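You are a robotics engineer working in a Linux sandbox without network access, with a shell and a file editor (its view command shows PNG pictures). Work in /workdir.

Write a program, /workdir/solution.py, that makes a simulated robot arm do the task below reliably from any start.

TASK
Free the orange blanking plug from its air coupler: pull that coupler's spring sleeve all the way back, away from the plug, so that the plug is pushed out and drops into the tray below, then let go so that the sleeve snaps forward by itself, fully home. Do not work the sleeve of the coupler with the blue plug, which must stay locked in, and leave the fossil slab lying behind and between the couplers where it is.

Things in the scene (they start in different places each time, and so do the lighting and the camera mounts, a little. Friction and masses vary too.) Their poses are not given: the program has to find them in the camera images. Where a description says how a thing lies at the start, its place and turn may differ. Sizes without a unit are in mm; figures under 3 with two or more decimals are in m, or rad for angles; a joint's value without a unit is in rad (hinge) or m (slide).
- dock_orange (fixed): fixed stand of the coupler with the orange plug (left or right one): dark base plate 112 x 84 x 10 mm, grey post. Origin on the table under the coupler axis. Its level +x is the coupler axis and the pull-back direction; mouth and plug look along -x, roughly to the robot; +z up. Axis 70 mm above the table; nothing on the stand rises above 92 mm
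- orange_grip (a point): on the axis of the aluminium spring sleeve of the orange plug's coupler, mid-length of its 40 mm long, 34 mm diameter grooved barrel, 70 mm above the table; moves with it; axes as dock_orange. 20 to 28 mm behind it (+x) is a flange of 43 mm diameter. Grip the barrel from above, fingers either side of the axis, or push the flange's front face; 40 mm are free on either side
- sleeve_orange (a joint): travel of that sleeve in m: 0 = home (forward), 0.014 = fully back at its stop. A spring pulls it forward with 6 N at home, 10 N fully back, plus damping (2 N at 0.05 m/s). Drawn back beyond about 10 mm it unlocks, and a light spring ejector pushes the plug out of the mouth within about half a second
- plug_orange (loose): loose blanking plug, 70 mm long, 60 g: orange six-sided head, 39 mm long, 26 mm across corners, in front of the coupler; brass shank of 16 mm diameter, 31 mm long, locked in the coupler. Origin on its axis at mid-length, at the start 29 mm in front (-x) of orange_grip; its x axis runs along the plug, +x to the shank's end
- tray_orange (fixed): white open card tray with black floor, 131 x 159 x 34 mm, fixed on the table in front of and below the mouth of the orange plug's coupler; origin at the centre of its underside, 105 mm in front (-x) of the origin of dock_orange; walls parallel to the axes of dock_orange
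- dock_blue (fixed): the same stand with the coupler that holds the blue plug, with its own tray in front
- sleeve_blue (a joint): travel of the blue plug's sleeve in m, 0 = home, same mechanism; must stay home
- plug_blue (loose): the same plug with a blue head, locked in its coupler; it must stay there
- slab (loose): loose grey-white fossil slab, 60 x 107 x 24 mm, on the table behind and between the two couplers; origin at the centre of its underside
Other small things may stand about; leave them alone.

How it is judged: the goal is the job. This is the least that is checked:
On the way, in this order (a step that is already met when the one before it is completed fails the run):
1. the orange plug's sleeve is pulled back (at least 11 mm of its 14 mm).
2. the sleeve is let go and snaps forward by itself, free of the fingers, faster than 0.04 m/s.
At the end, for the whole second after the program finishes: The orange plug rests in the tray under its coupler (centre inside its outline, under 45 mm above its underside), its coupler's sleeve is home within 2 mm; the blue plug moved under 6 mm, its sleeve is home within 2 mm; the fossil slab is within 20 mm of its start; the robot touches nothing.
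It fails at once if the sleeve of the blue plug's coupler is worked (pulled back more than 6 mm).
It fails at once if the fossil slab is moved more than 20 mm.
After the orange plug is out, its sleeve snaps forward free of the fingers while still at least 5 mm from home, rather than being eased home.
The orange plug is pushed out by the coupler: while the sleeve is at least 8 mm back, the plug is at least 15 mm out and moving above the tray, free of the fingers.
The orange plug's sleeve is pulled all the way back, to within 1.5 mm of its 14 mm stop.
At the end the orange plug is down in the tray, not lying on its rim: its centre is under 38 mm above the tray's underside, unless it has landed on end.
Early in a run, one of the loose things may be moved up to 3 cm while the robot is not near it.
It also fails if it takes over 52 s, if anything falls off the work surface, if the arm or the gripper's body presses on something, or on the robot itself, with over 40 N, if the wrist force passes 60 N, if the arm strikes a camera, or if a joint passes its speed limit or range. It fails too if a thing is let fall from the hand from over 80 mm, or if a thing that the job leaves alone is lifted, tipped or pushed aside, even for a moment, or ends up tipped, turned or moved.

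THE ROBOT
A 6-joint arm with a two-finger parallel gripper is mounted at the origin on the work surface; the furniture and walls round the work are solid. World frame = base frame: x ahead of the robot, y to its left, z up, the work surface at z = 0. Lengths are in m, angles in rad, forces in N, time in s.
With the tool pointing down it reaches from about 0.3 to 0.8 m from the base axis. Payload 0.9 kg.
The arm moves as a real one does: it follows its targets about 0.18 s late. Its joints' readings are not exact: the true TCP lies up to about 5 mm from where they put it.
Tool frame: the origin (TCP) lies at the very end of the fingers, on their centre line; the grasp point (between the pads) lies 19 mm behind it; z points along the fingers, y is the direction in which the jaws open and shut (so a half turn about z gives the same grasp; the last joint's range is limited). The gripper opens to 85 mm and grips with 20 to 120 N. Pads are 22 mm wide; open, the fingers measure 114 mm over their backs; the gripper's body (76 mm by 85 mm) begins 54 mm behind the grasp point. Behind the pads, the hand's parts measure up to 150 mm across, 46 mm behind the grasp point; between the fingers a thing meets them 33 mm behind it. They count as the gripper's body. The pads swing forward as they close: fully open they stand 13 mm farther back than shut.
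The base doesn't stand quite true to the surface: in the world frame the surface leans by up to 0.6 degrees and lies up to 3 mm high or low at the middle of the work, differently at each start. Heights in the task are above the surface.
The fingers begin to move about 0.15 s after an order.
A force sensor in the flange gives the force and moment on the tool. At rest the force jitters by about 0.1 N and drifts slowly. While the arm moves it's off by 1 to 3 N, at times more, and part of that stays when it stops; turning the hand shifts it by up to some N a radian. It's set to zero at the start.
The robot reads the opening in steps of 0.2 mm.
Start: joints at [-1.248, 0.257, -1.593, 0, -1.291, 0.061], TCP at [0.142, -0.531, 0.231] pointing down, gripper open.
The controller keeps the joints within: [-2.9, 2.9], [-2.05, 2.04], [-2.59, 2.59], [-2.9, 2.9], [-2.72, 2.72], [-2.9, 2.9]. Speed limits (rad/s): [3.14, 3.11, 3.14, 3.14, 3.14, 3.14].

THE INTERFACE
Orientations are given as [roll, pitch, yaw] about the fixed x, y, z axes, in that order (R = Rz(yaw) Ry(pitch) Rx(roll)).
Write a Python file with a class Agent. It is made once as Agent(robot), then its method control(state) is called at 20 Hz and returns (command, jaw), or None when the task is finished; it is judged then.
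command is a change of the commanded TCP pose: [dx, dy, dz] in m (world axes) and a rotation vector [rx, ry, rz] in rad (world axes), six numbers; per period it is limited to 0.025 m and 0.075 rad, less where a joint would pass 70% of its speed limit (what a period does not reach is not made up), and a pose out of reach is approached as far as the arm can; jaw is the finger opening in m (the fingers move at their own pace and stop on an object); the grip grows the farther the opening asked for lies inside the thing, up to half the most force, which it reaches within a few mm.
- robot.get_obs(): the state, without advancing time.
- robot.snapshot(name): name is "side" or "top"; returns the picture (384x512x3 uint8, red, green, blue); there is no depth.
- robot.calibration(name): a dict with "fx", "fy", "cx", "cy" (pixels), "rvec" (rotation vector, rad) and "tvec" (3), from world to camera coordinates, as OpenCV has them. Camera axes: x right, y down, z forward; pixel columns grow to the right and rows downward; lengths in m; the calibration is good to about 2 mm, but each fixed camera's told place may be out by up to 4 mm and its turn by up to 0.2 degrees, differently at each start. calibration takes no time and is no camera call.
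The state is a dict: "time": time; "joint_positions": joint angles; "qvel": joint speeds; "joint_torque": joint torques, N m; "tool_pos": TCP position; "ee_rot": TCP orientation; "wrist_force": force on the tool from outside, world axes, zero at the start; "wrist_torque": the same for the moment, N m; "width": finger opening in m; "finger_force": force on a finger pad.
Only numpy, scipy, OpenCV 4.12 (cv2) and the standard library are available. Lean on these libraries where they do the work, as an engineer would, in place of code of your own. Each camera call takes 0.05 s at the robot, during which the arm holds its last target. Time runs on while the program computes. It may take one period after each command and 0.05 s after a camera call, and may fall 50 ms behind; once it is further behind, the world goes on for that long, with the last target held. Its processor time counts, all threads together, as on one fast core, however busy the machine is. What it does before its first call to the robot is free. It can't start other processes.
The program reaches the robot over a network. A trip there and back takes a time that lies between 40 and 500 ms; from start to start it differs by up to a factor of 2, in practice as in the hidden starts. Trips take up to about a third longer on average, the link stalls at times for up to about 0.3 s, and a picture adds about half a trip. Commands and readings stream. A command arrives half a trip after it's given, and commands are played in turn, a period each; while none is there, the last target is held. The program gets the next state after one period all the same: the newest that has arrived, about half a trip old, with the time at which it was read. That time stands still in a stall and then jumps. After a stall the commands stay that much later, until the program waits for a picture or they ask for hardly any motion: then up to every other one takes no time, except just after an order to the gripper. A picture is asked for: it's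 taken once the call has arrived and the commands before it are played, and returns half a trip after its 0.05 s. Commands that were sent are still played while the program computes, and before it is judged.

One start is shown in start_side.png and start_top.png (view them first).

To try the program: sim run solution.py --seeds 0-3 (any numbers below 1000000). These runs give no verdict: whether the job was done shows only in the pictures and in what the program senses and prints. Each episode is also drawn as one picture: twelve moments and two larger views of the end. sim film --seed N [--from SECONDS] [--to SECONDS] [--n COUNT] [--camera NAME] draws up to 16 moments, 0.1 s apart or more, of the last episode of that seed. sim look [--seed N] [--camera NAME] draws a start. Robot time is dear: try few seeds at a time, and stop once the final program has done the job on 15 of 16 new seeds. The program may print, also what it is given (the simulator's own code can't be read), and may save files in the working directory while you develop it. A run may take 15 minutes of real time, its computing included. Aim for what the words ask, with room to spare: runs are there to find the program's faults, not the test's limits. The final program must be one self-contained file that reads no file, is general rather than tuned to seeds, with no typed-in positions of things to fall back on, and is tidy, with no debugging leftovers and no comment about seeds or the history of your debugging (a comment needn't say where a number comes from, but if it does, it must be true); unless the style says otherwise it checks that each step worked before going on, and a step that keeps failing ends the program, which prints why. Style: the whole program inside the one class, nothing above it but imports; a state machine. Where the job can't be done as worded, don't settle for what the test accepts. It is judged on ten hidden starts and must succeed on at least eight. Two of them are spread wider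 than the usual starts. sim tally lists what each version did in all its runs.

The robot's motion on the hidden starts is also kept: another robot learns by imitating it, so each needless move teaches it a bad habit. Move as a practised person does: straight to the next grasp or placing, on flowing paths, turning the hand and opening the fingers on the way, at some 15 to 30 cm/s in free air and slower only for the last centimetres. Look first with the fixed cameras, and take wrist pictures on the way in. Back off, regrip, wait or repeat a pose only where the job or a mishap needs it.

View /workdir/start_side.png

View /workdir/start_top.png

```bash
cd /workdir; ls -la; sim --help; sim run --help; sim look --help; sim film --help; python3 -V; nproc
```

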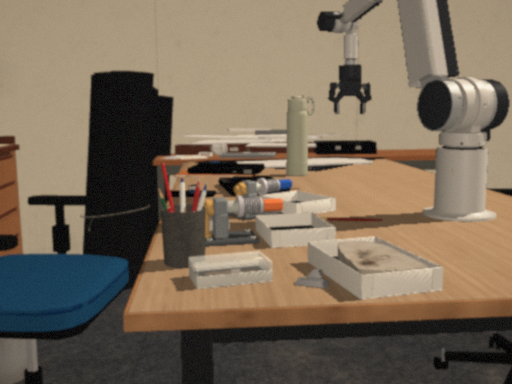

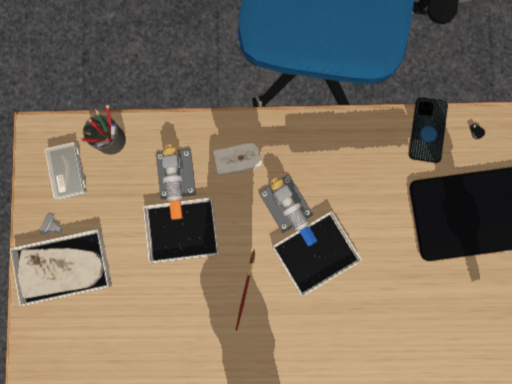

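```text
total 512
drwxr-xr-x  3 agent agent   4096 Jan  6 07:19 .
drwxr-xr-x 23 root  root    4096 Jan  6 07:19 ..
drwxr-xr-x  2 agent agent   4096 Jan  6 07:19 pics
-rw-r--r--  1 agent agent 297372 Jan  1  1970 start_side.png
-rw-r--r--  1 agent agent 212671 Jan  1  1970 start_top.png
usage: sim [-h] {run,look,film,tally} ...

positional arguments:
  {run,look,film,tally}

options:
  -h, --help            show this help message and exit
usage: sim run [-h] [--seeds SEEDS] [--film] program

positional arguments:
  program

options:
  -h, --help     show this help message and exit
  --seeds SEEDS
  --film
usage: sim look [-h] [--seed SEED] [--camera CAMERA]

options:
  -h, --help       show this help message and exit
  --seed SEED
  --camera CAMERA
usage: sim film [-h] [--seed SEED] [--from START] [--to STOP] [--n N]
                [--camera CAMERA]

options:
  -h, --help       show this help message and exit
  --seed SEED
  --from START
  --to STOP
  --n N
  --camera CAMERA
Python 3.13.15
4
```

```bash
cd /workdir; mkdir -p data; cat > probe.py <<'E'
import numpy as np, cv2, pickle, os, time
class Agent:
    def __init__(s, robot): s.r=robot
    def control(s, st):
        d={'st':st}
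        for n in('top','side'):
            d[n]=[s.r.snapshot(n) for _ in range(2)]; d['c'+n]=s.r.calibration(n)
            print(n,d['c'+n])
        print(st, s.r.get_obs()['time'])
        k=len(os.listdir('/workdir/data'))
        pickle.dump(d,open('/workdir/data/%d_%d.pkl'%(k,int(abs(d['ctop']['tvec'][0])*1e6)),'wb'))
        return None
E
sim run probe.py --seeds 0-3; ls data pics; sim look --seed 1; sim tally
```

```text
seed 0: ran (2.43 s)
  peaks (forces smoothed over 0.04 s; joint_speed as a share of its limit): {'wrist_N': 0.02, 'joint_speed': 0.0}
  printed:
    top {'fx': 595.9230837391456, 'fy': 595.9230837391456, 'cx': 250.6733154627625, 'cy': 194.0261385806769, 'rvec': array([ 2.16534733, -2.15696477,  0.11882538]), 'tvec': array([0.01796803, 0.53996771, 1.32710046])}
    side {'fx': 563.7005526116984, 'fy': 563.7005526116984, 'cx': 250.1446206181319, 'cy': 188.80498678473947, 'rvec': array([ 0.08228978,  2.36164951, -2.02963271]), 'tvec': array([0.51911523, 0.06408792, 1.36644778])}
    {'time': 0.0, 'joint_positions': array([-1.24840104e+00,  2.57657100e-01, -1.59396443e+00,  6.90091581e-05,
           -1.29109856e+00,  6.05933314e-02]), 'qvel': array([ 0.00170658, -0.00105108, -0.0025843 , -0.00102243, -0.00337757,
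           -0.00024981]), 'joint_torque': array([-3.77174162e-02, -2.06220163e+01,  1.28687874e+01, -5.84755986e-01,
           -1.49937224e-02,  7.04028366e-03]), 'tool_pos': array([ 0.14228321, -0.53097017,  0.23073786]), 'ee_rot': array([ 3.14159056e+00,  1.12938534e-03, -1.30901346e+00]), 'wrist_force': array([0., 0., 0.]), 'wrist_torque': array([-8.82271168e-05, -1.24138372e-03,  7.50925922e-04]), 'finger_force': 0.0, 'width': 0.08544} 1.0583
seed 1: ran (3.17 s)
  peaks (forces smoothed over 0.04 s; joint_speed as a share of its limit): {'wrist_N': 0.07, 'joint_speed': 0.0}
  printed:
    top {'fx': 595.9230837391456, 'fy': 595.9230837391456, 'cx': 250.6733154627625, 'cy': 194.0261385806769, 'rvec': array([ 2.16303008, -2.20449186,  0.09663623]), 'tvec': array([0.00984222, 0.50881224, 1.33848427])}
    side {'fx': 563.7005526116984, 'fy': 563.7005526116984, 'cx': 250.1446206181319, 'cy': 188.80498678473947, 'rvec': array([ 0.08640122,  2.36415027, -1.99611688]), 'tvec': array([0.51439233, 0.05631119, 1.38616086])}
    {'time': 0.0, 'joint_positions': array([-1.24840374e+00,  2.57659793e-01, -1.59395086e+00,  6.38151822e-05,
           -1.29109660e+00,  6.06012854e-02]), 'qvel': array([-0.00068903,  0.00060845, -0.00321982, -0.00014452,  0.00375215,
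            0.00290556]), 'joint_torque': array([ 1.80111369e-01, -2.64186642e+01,  1.67152113e+01, -5.63259551e-01,
           -2.01751169e-03,  1.63919890e-02]), 'tool_pos': array([ 0.14228237, -0.53097719,  0.23074264]), 'ee_rot': array([ 3.14158635e+00,  1.11625948e-03, -1.30902268e+00]), 'wrist_force': array([0., 0., 0.]), 'wrist_torque': array([0.01438834, 0.00959168, 0.00542169]), 'finger_force': 0.0, 'width': 0.08544} 1.7333
seed 2: ran (2.83 s)
  peaks (forces smoothed over 0.04 s; joint_speed as a share of its limit): {'wrist_N': 0.07, 'joint_speed': 0.0}
  printed:
    top {'fx': 595.9230837391456, 'fy': 595.9230837391456, 'cx': 250.6733154627625, 'cy': 194.0261385806769, 'rvec': array([ 2.12690935, -2.19097075,  0.10816487]), 'tvec': array([0.02286551, 0.52256634, 1.35018929])}
    side {'fx': 563.7005526116984, 'fy': 563.7005526116984, 'cx': 250.1446206181319, 'cy': 188.80498678473947, 'rvec': array([ 0.09771286,  2.37845166, -2.01690081]), 'tvec': array([0.53778267, 0.05601289, 1.37096064])}
    {'time': 0.0, 'joint_positions': array([-1.24839266e+00,  2.57658005e-01, -1.59395008e+00,  6.94399640e-05,
           -1.29110132e+00,  6.06040870e-02]), 'qvel': array([-0.00099275, -0.00143647,  0.00235652,  0.00151304,  0.00209254,
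           -0.00286386]), 'joint_torque': array([-8.50917534e-02, -2.63176749e+01,  1.67351955e+01, -5.89640101e-01,
           -1.10806761e-02, -1.26390216e-02]), 'tool_pos': array([ 0.14228947, -0.53097403,  0.23074372]), 'ee_rot': array([ 3.14159161e+00,  1.11874206e-03, -1.30901596e+00]), 'wrist_force': array([0., 0., 0.]), 'wrist_torque': array([-0.00022088,  0.00209031,  0.00157629]), 'finger_force': 0.0, 'width': 0.08544} 1.425
seed 3: ran (3.18 s)
  peaks (forces smoothed over 0.04 s; joint_speed as a share of its limit): {'wrist_N': 0.07, 'joint_speed': 0.0}
  printed:
    top {'fx': 595.9230837391456, 'fy': 595.9230837391456, 'cx': 250.6733154627625, 'cy': 194.0261385806769, 'rvec': array([ 2.14925972, -2.17717358,  0.1074333 ]), 'tvec': array([0.01548673, 0.51992364, 1.34460561])}
    side {'fx': 563.7005526116984, 'fy': 563.7005526116984, 'cx': 250.1446206181319, 'cy': 188.80498678473947, 'rvec': array([ 0.03568911,  2.36870998, -1.99935596]), 'tvec': array([0.52456851, 0.06480713, 1.36064244])}
    {'time': 0.0, 'joint_positions': array([-1.24839243e+00,  2.57660598e-01, -1.59395216e+00,  7.01541577e-05,
           -1.29109167e+00,  6.05997983e-02]), 'qvel': array([-0.0017229 ,  0.00186998,  0.00040695,  0.00189353, -0.00083134,
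           -0.00174192]), 'joint_torque': array([-2.12883857e-01, -2.65345420e+01,  1.66896217e+01, -5.81252069e-01,
           -1.65283733e-02, -2.49927637e-03]), 'tool_pos': array([ 0.14229041, -0.53097578,  0.23074134]), 'ee_rot': array([ 3.14159260e+00,  1.11382330e-03, -1.30901164e+00]), 'wrist_force': array([0., 0., 0.]), 'wrist_torque': array([-0.01132714,  0.00177414,  0.00863497]), 'finger_force': 0.0, 'width': 0.08544} 1.7333
4 run
data:
0_17968.pkl
1_9842.pkl
2_22865.pkl
3_15486.pkl

pics:
picture: /workdir/pics/look_1.png
version 1, probe.py: 4 runs, on seeds 0-3; peak wrist force 0 N, highest fall 0 mm, largest shift of a thing to be left alone 0 mm
The program as it stands hasn't run.
```

```bash
cd /workdir; cat > v.py <<'E'
import pickle,glob,cv2,numpy as np
fs=sorted(glob.glob('data/*.pkl'))
T=[];S=[];Z=[]
for f in fs[:4]:
    d=pickle.load(open(f,'rb'))
    T.append(cv2.resize(d['top'][0][...,::-1],None,fx=1.5,fy=1.5)); S.append(cv2.resize(d['side'][0][130:290,110:380,::-1],None,fx=3,fy=3,interpolation=cv2.INTER_CUBIC))
    Z.append(cv2.resize(d['top'][0][110:310,110:380,::-1],None,fx=3,fy=3,interpolation=cv2.INTER_CUBIC))
    for n in('top','side'):
        c=d['c'+n];R=cv2.Rodrigues(c['rvec'])[0];print(n,-R.T@c['tvec'], np.std(d[n][0].astype(float)-d[n][1]))
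g=lambda L:np.vstack([np.hstack(L[:2]),np.hstack(L[2:])])
cv2.imwrite('T.png',g(T));cv2.imwrite('S.png',g(S));cv2.imwrite('Z.png',g(Z))
E
python3 v.py
```

View /workdir/pics/look_1.png

View /workdir/Z.png

View /workdir/S.png

```text
top [0.38600439 0.01469593 1.37980732] 0.626488129089971
side [0.5912683  1.30941689 0.27676095] 3.1499067952454065
top [0.39939747 0.01168292 1.37508985] 0.6840055683983861
side [0.61114395 1.3162956  0.2882383 ] 3.0428302702326504
top [ 0.37006991 -0.00535379  1.39986754] 0.6407007372414398
side [0.61276775 1.3078499  0.29312976] 3.074714735584836
top [ 3.74176442e-01 -2.02628120e-04  1.39230622e+00] 0.7441927594015216
side [0.58809138 1.30569349 0.28290098] 3.2185639308234233
```

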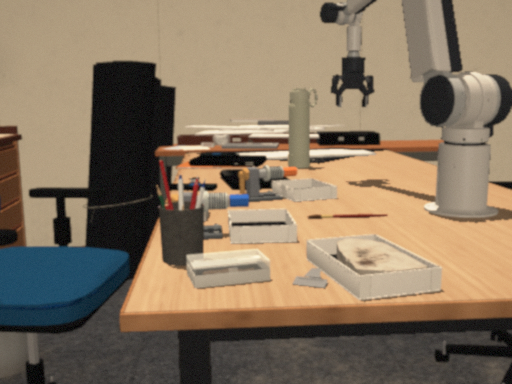

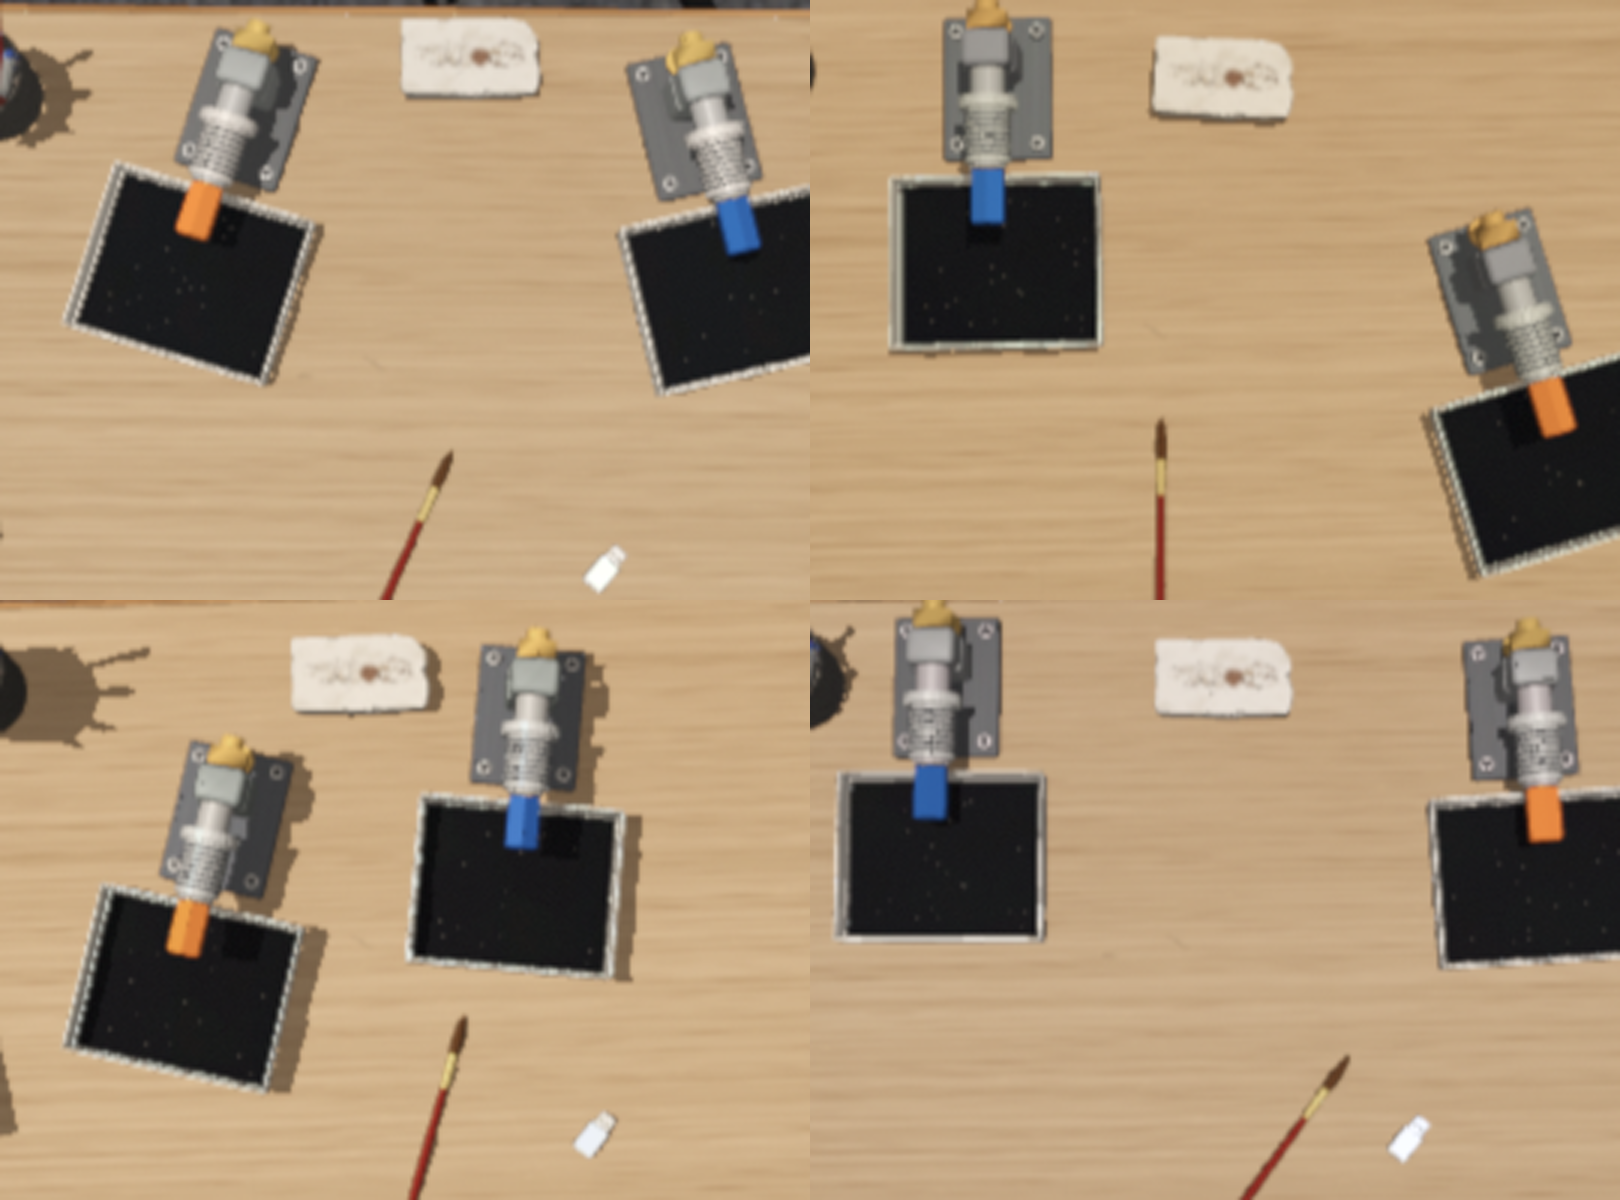

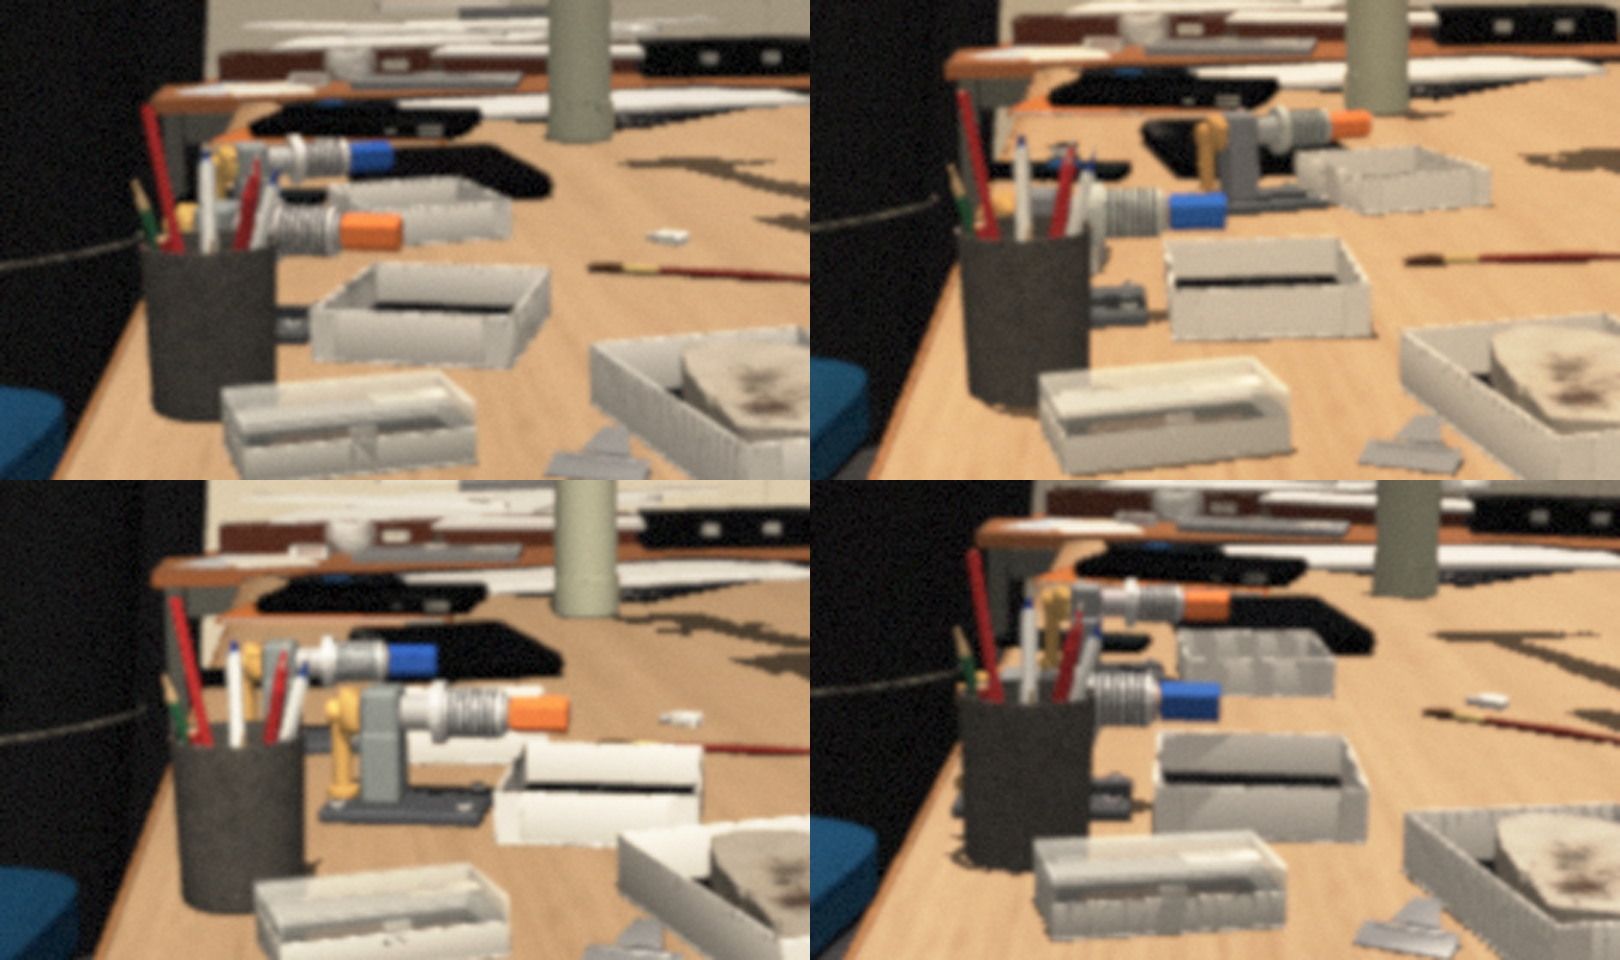

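```bash
cd /workdir; cat > h.py <<'E'
import pickle,glob,cv2,numpy as np
for f in sorted(glob.glob('data/*.pkl')):
    d=pickle.load(open(f,'rb'))
    for n in('top','side'):
        im=d[n][0];hsv=cv2.cvtColor(im,cv2.COLOR_RGB2HSV)
        m=cv2.inRange(hsv,(4,150,110),(17,255,255))
        k,l,s,c=cv2.connectedComponentsWithStats(m)
        print(f,n,[(s[i,4],c[i].round(),np.median(hsv[l==i],0)) for i in range(1,k) if s[i,4]>25])
    hsv=cv2.cvtColor(d['top'][0],cv2.COLOR_RGB2HSV);print('table',np.median(hsv[300:,300:].reshape(-1,3),0), np.percentile(hsv[150:260,130:380,2],[2,5,10,15]))
E
python3 h.py; for s in 10 11 12 13 14 15; do sim look --seed $s --camera top; done; python3 -c "
import cv2,numpy as np,glob
L=[cv2.imread(f) for f in sorted(glob.glob('/workdir/pics/look_1?*.png'))];print([l.shape for l in L])
cv2.imwrite('/workdir/T.png',np.vstack([np.hstack(L[:3]),np.hstack(L[3:6])]))"
```

View /workdir/T.png

```text
data/0_17968.pkl top [(np.int32(204), array([176., 180.]), array([ 13., 180., 228.])), (np.int32(33), array([232., 324.]), array([  6., 160., 143.]))]
data/0_17968.pkl side [(np.int32(506), array([405., 156.]), array([ 12., 155., 150.])), (np.int32(35), array([287., 157.]), array([ 12., 154., 160.])), (np.int32(48), array([322., 156.]), array([ 12. , 153. , 148.5])), (np.int32(108), array([173., 164.]), array([ 11., 160., 117.])), (np.int32(36), array([188., 175.]), array([ 11.5, 170. , 199.5])), (np.int32(224), array([234., 207.]), array([ 10., 186., 181.]))]
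table [ 17.  85. 199.] [26. 27. 28. 29.]
data/1_9842.pkl top [(np.int32(212), array([357., 245.]), array([ 13., 184., 216.])), (np.int32(82), array([227., 301.]), array([  5. , 176.5, 138. ]))]
data/1_9842.pkl side [(np.int32(752), array([392., 146.]), array([ 11., 160., 166.])), (np.int32(59), array([283., 146.]), array([ 11., 159., 177.])), (np.int32(140), array([168., 152.]), array([ 11., 163., 133.])), (np.int32(57), array([221., 149.]), array([ 11., 158., 150.])), (np.int32(76), array([191., 165.]), array([ 11. , 166. , 203.5])), (np.int32(111), array([290., 171.]), array([ 10., 182., 194.])), (np.int32(115), array([242., 179.]), array([ 16., 153., 149.])), (np.int32(36), array([172., 198.]), array([ 14. , 156.5, 174. ])), (np.int32(37), array([ 11., 205.]), array([ 11., 159., 118.])), (np.int32(51), array([353., 215.]), array([  6., 164., 125.])), (np.int32(118), array([503., 309.]), array([ 13., 152., 125.])), (np.int32(124), array([445., 312.]), array([ 13., 151., 129.])), (np.int32(292), array([328., 313.]), array([ 13., 152., 129.])), (np.int32(241), array([240., 317.]), array([ 13., 152., 126.])), (np.int32(50), array([224., 324.]), array([ 13., 151., 126.]))]
table [ 17.  94. 197.] [22. 23. 24. 62.]
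data/2_22865.pkl top [(np.int32(198), array([172., 219.]), array([ 13. , 182.5, 217. ])), (np.int32(27), array([245., 317.]), array([  5., 174., 144.]))]
data/2_22865.pkl side [(np.int32(621), array([408., 153.]), array([ 12., 158., 152.])), (np.int32(57), array([325., 154.]), array([ 12., 155., 138.])), (np.int32(55), array([288., 155.]), array([ 11., 155., 147.])), (np.int32(138), array([174., 162.]), array([ 11. , 163. , 152.5])), (np.int32(40), array([226., 158.]), array([ 12. , 155. , 142.5])), (np.int32(38), array([191., 174.]), array([ 11. , 173.5, 192.5])), (np.int32(208), array([290., 207.]), array([ 11., 182., 241.])), (np.int32(35), array([362., 219.]), array([  5., 170., 136.])), (np.int32(37), array([344., 319.]), array([ 13., 151., 165.])), (np.int32(65), array([253., 326.]), array([ 13., 151., 153.])), (np.int32(27), array([342., 329.]), array([ 13., 151., 142.]))]
table [ 17.  88. 204.] [17. 24. 25. 26.]
data/3_15486.pkl top [(np.int32(207), array([354., 181.]), array([ 13., 181., 230.]))]
data/3_15486.pkl side [(np.int32(39), array([293., 147.]), array([ 12., 154., 175.])), (np.int32(49), array([328., 148.]), array([ 11., 154., 168.])), (np.int32(459), array([408., 151.]), array([ 12., 154., 176.])), (np.int32(43), array([193., 161.]), array([ 12., 173., 215.])), (np.int32(137), array([242., 170.]), array([ 10., 183., 157.])), (np.int32(39), array([ 17., 197.]), array([ 12., 155., 118.]))]
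table [ 16.  85. 194.] [25. 26. 27. 27.]
picture: /workdir/pics/look_2.png
picture: /workdir/pics/look_3.png
picture: /workdir/pics/look_4.png
picture: /workdir/pics/look_5.png
picture: /workdir/pics/look_6.png
picture: /workdir/pics/look_7.png
[]
Traceback (most recent call last):
  File "<string>", line 4, in <module>
    cv2.imwrite('/workdir/T.png',np.vstack([np.hstack(L[:3]),np.hstack(L[3:6])]))
                                            ~~~~~~~~~^^^^^^^
ValueError: need at least one array to concatenate
```

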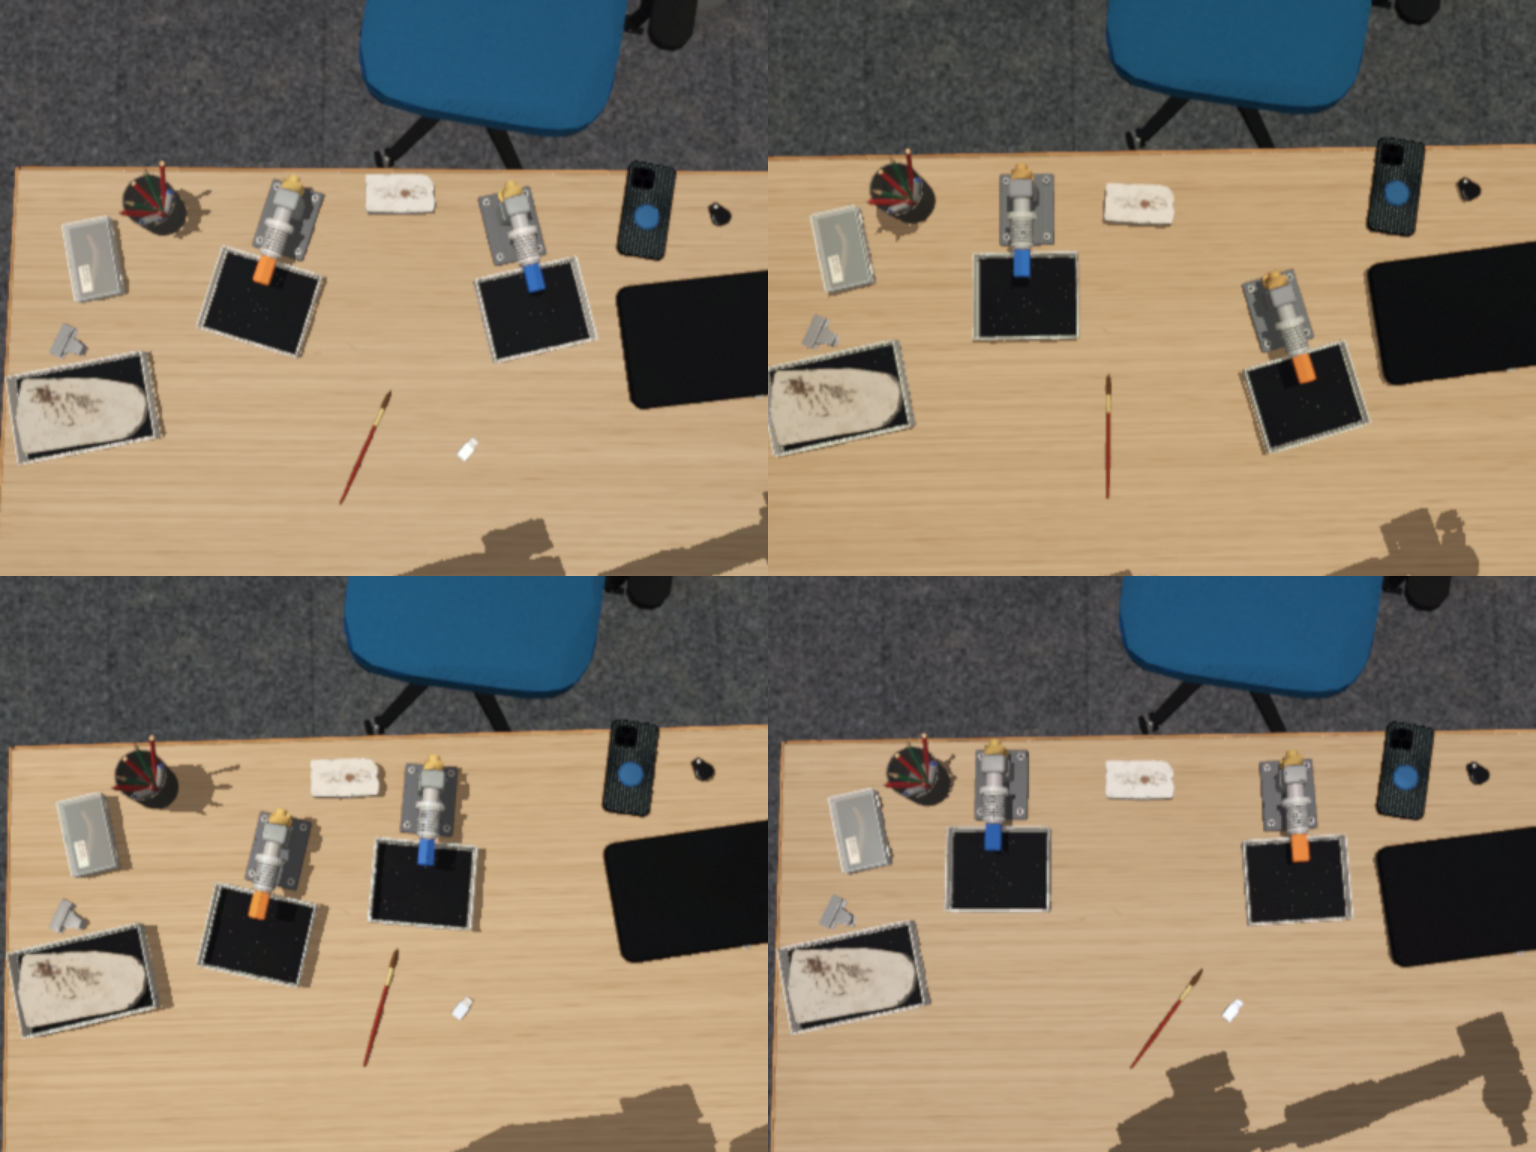

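```bash
cd /workdir; python3 -c "
import cv2,numpy as np,glob
L=[cv2.imread('/workdir/pics/look_%d.png'%i) for i in range(2,8)];print([l.shape for l in L])
cv2.imwrite('/workdir/T.png',np.vstack([np.hstack(L[:3]),np.hstack(L[3:6])]))"
```

View /workdir/T.png

```text
[(384, 512, 3), (384, 512, 3), (384, 512, 3), (384, 512, 3), (384, 512, 3), (384, 512, 3)]
```

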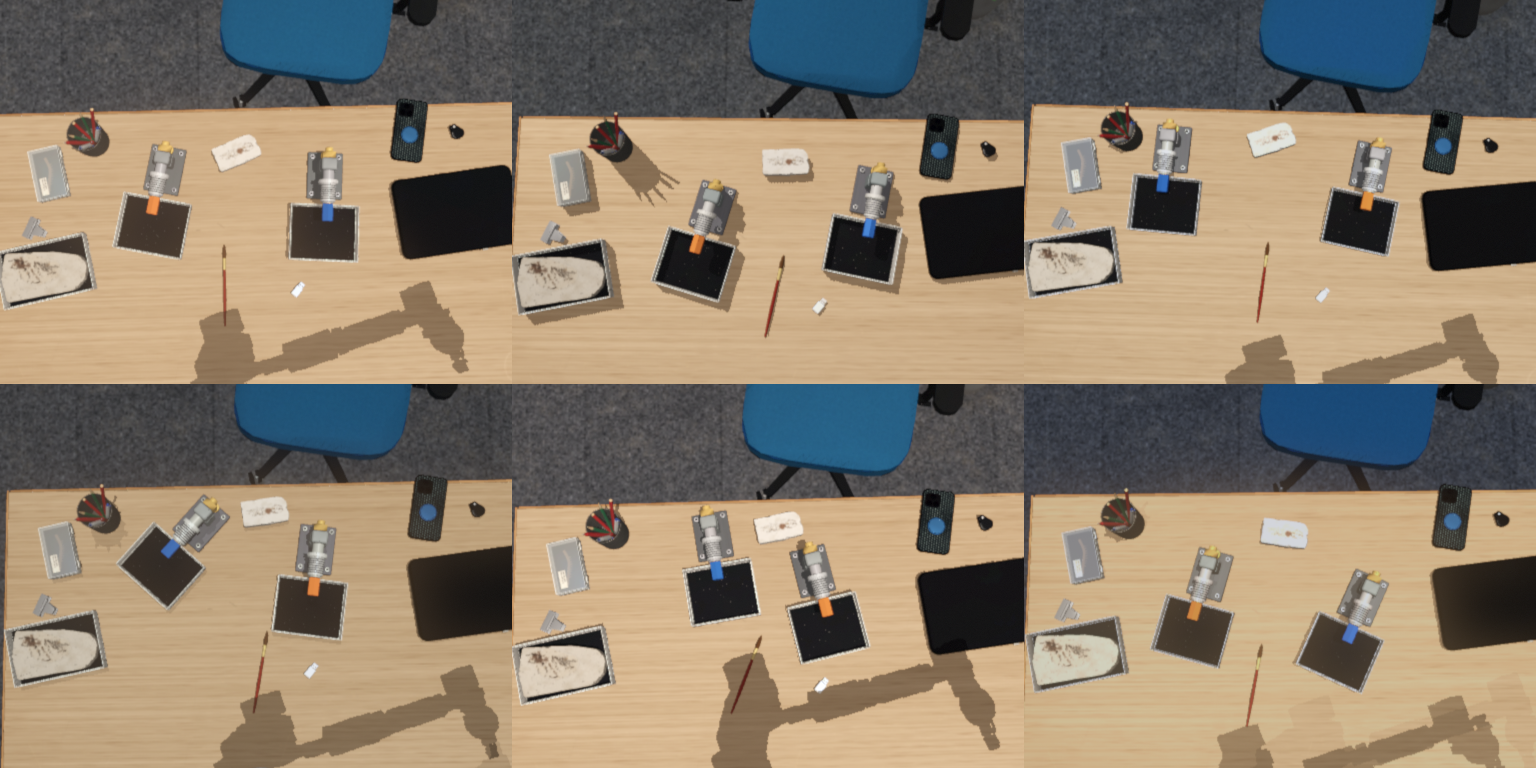

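```bash
cd /workdir; cat > per.py <<'E'
import numpy as np, cv2
from scipy import ndimage, optimize
def project(c,P):
    R=cv2.Rodrigues(np.asarray(c['rvec'],float))[0];q=P@R.T+c['tvec']
    return np.stack([c['fx']*q[...,0]/q[...,2]+c['cx'],c['fy']*q[...,1]/q[...,2]+c['cy']],-1)
def back(c,uv,z):
    R=cv2.Rodrigues(np.asarray(c['rvec'],float))[0];o=-R.T@c['tvec']
    d=R.T@[(uv[0]-c['cx'])/c['fx'],(uv[1]-c['cy'])/c['fy'],1];return o+d*(z-o[2])/d[2]
def outline(inset,z):
    a,b=.0655-inset,.0795-inset;t=np.linspace(-1,1,24);o=np.ones_like(t)
    P=np.vstack([np.c_[-a*o,b*t],np.c_[a*o,b*t],np.c_[a*t,-b*o],np.c_[a*t,b*o]])
    P=P[~((P[:,0]>0)&(abs(P[:,1])<.025))]
    return np.c_[P,np.full(len(P),z)]
def Rz(a): return np.array([[np.cos(a),-np.sin(a),0],[np.sin(a),np.cos(a),0],[0,0,1]])
def find(im,c):
    hsv=cv2.cvtColor(im,cv2.COLOR_RGB2HSV)
    m=cv2.inRange(hsv,(7,140,90),(17,255,255))
    k,l,s,ce=cv2.connectedComponentsWithStats(m)
    i=1+np.argmax(s[1:,4]);head=back(c,ce[i],.07)
    B=cv2.GaussianBlur(im[...,2].astype(np.float32),(0,0),.7)
    rim,fl=outline(.001,.034),outline(.014,.002)
    def sc(p):
        f=lambda P:ndimage.map_coordinates(B,project(c,P@Rz(p[2]).T+[p[0],p[1],0]).T[::-1],order=1,mode='nearest').mean()
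        return f(fl)-f(rim)
    C=[(head[0]-d*np.cos(a),head[1]-d*np.sin(a),a) for d in(.04,.045,.05) for a in np.radians(np.arange(-90,90,2))]
    p=np.array(min(C,key=sc))
    r=optimize.minimize(sc,p,method='Nelder-Mead',options=dict(initial_simplex=p+np.vstack([np.zeros(3),np.diag([.002,.002,.03])]),xatol=2e-4,fatol=.05))
    return head,r.x,r.fun,s[i,4]
if __name__=='__main__':
    import pickle,glob
    D=[pickle.load(open(f,'rb')) for f in sorted(glob.glob('data/*.pkl'))]
    L=[(d['top'][0],d['ctop']) for d in D]+[(cv2.imread('pics/look_%d.png'%i)[...,::-1].copy(),D[3]['ctop']) for i in range(2,8)]
    for im,c in L:
        h,p,f,a=find(im,c);print(h.round(4),np.degrees(p[2]).round(1),(Rz(p[2]).T@(h-[p[0],p[1],0])*1e3).round(1),round(f),a)
    for d in D:
        h=find(d['top'][0],d['ctop'])[0];print(project(d['cside'],h))
E
python3 per.py
cat > exp.py <<'E'
import numpy as np, cv2, pickle, sys
from scipy.spatial.transform import Rotation as Rot
exec(open('/workdir/per.py').read().split("if __name__")[0])
class Agent:
    def __init__(s,r): s.r=r; s.g=None; s.log=[]
    def control(s,st):
        s.st=st
        if s.g is None: s.g=s.run()
        try: c=next(s.g)
        except StopIteration:
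            pickle.dump((s.log,s.ax,s.pics),open('/workdir/exp_%d.pkl'%int(s.r.calibration('top')['tvec'][0]*1e6),'wb'));return None
        s.log.append((st,s.p.copy(),c[1],s.ph));return c
    def go(s,p,T,jaw,rv=np.zeros(3)):
        n=int(T*20);p0=s.p.copy();j0=s.j;u0=0
        for i in range(1,n+1):
            u=i/n;e=u*u*(3-2*u);q=p0+(p-p0)*e;d=q-s.p;s.p=q;s.j=j0+(jaw-j0)*u
            yield np.r_[d,rv*(e-u0)],s.j
            u0=e
    def run(s):
        s.p=s.st['tool_pos'].copy();s.j=.085;s.pics=[]
        h,t,_,_=find(s.r.snapshot('top'),s.r.calibration('top'));R=Rz(t[2]);s.ax=R
        g=h+R[:,0]*(.0445-.004);g[2]=.056
        rv=(Rot.from_euler('xyz',[np.pi,0,t[2]])*Rot.from_euler('xyz',s.st['ee_rot']).inv()).as_rotvec()
        s.ph='fly';yield from s.go(g+[0,0,.1],3.5,.085,rv);yield from s.go(g,1.2,.085)
        yield from s.go(g,.5,.085)
        s.ph='close';yield from s.go(g,.3,.06)
        while s.j>.031 and abs(s.st['wrist_force']@R[:,1])<14:
            yield from s.go(g,.05,s.j-.0004)
        s.ph='hold';yield from s.go(g,1,s.j)
        s.pics+=[s.r.snapshot(n) for n in('top','side')]
        s.ph='centre'
        for i in range(120):
            f=s.st['wrist_force']@R[:,1]
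            yield from s.go(s.p+R[:,1]*np.clip(f*1e-5,-2e-4,2e-4),.05,max(.031,s.j-.0002))
        s.ph='pull';yield from s.go(s.p+R[:,0]*.018,2,s.j)
        s.ph='wait';yield from s.go(s.p,1.2,s.j)
        s.pics+=[s.r.snapshot(n) for n in('top','side')]
        s.ph='open';s.j=.075;yield from s.go(s.p,1.2,s.j)
        s.ph='up';yield from s.go(s.p+[0,0,.1],1,s.j);yield from s.go(s.p,.5,s.j)
        s.pics+=[s.r.snapshot(n) for n in('top','side')]
E
sim run exp.py --seeds 0-1; ls; python3 -c "import matplotlib"
```

```text
[0.566  0.1864 0.07  ] -16.8 [43.5  0.7 70. ] -123 216
[ 0.3881 -0.2297  0.07  ] 15.4 [42.6 -1.2 70. ] -118 226
[0.4668 0.1845 0.07  ] -14.0 [43.3 -0.  70. ] -123 210
[ 0.5412 -0.2234  0.07  ] 2.8 [43.4 -1.  70. ] -122 215
[0.4929 0.2275 0.07  ] -11.3 [42.8  0.1 70. ] -115 209
[0.4063 0.1565 0.07  ] -17.5 [44.4  1.  70. ] -124 219
[ 0.4969 -0.1959  0.07  ] -13.3 [42.3 -0.4 70. ] -126 203
[ 0.4944 -0.1306  0.07  ] -7.9 [43.  -0.4 70. ] -114 221
[ 0.4484 -0.1297  0.07  ] 13.2 [44.8 -1.3 70. ] -134 226
[0.4446 0.1885 0.07  ] -15.9 [44.1  1.4 70. ] -98 212
[232.27887869 206.43214002]
[289.80592417 172.26985202]
[290.16328825 204.82653272]
[241.10142154 171.72327994]
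seed 0: ran (25.22 s)
  peaks (forces smoothed over 0.04 s; joint_speed as a share of its limit): {'wrist_N': 25.24, 'joint_speed': 0.28}
seed 1: ran (26.03 s)
  peaks (forces smoothed over 0.04 s; joint_speed as a share of its limit): {'wrist_N': 30.9, 'joint_speed': 0.12}
seed 0 drawn, picture: /workdir/pics/film_6_0.png
seed 1 drawn, picture: /workdir/pics/film_6_1.png
2 run
S.png
T.png
Z.png
data
exp.py
exp_17968.pkl
exp_9842.pkl
h.py
per.py
pics
probe.py
start_side.png
start_top.png
v.py
Traceback (most recent call last):
  File "<string>", line 1, in <module>
    import matplotlib
ModuleNotFoundError: No module named 'matplotlib'
```

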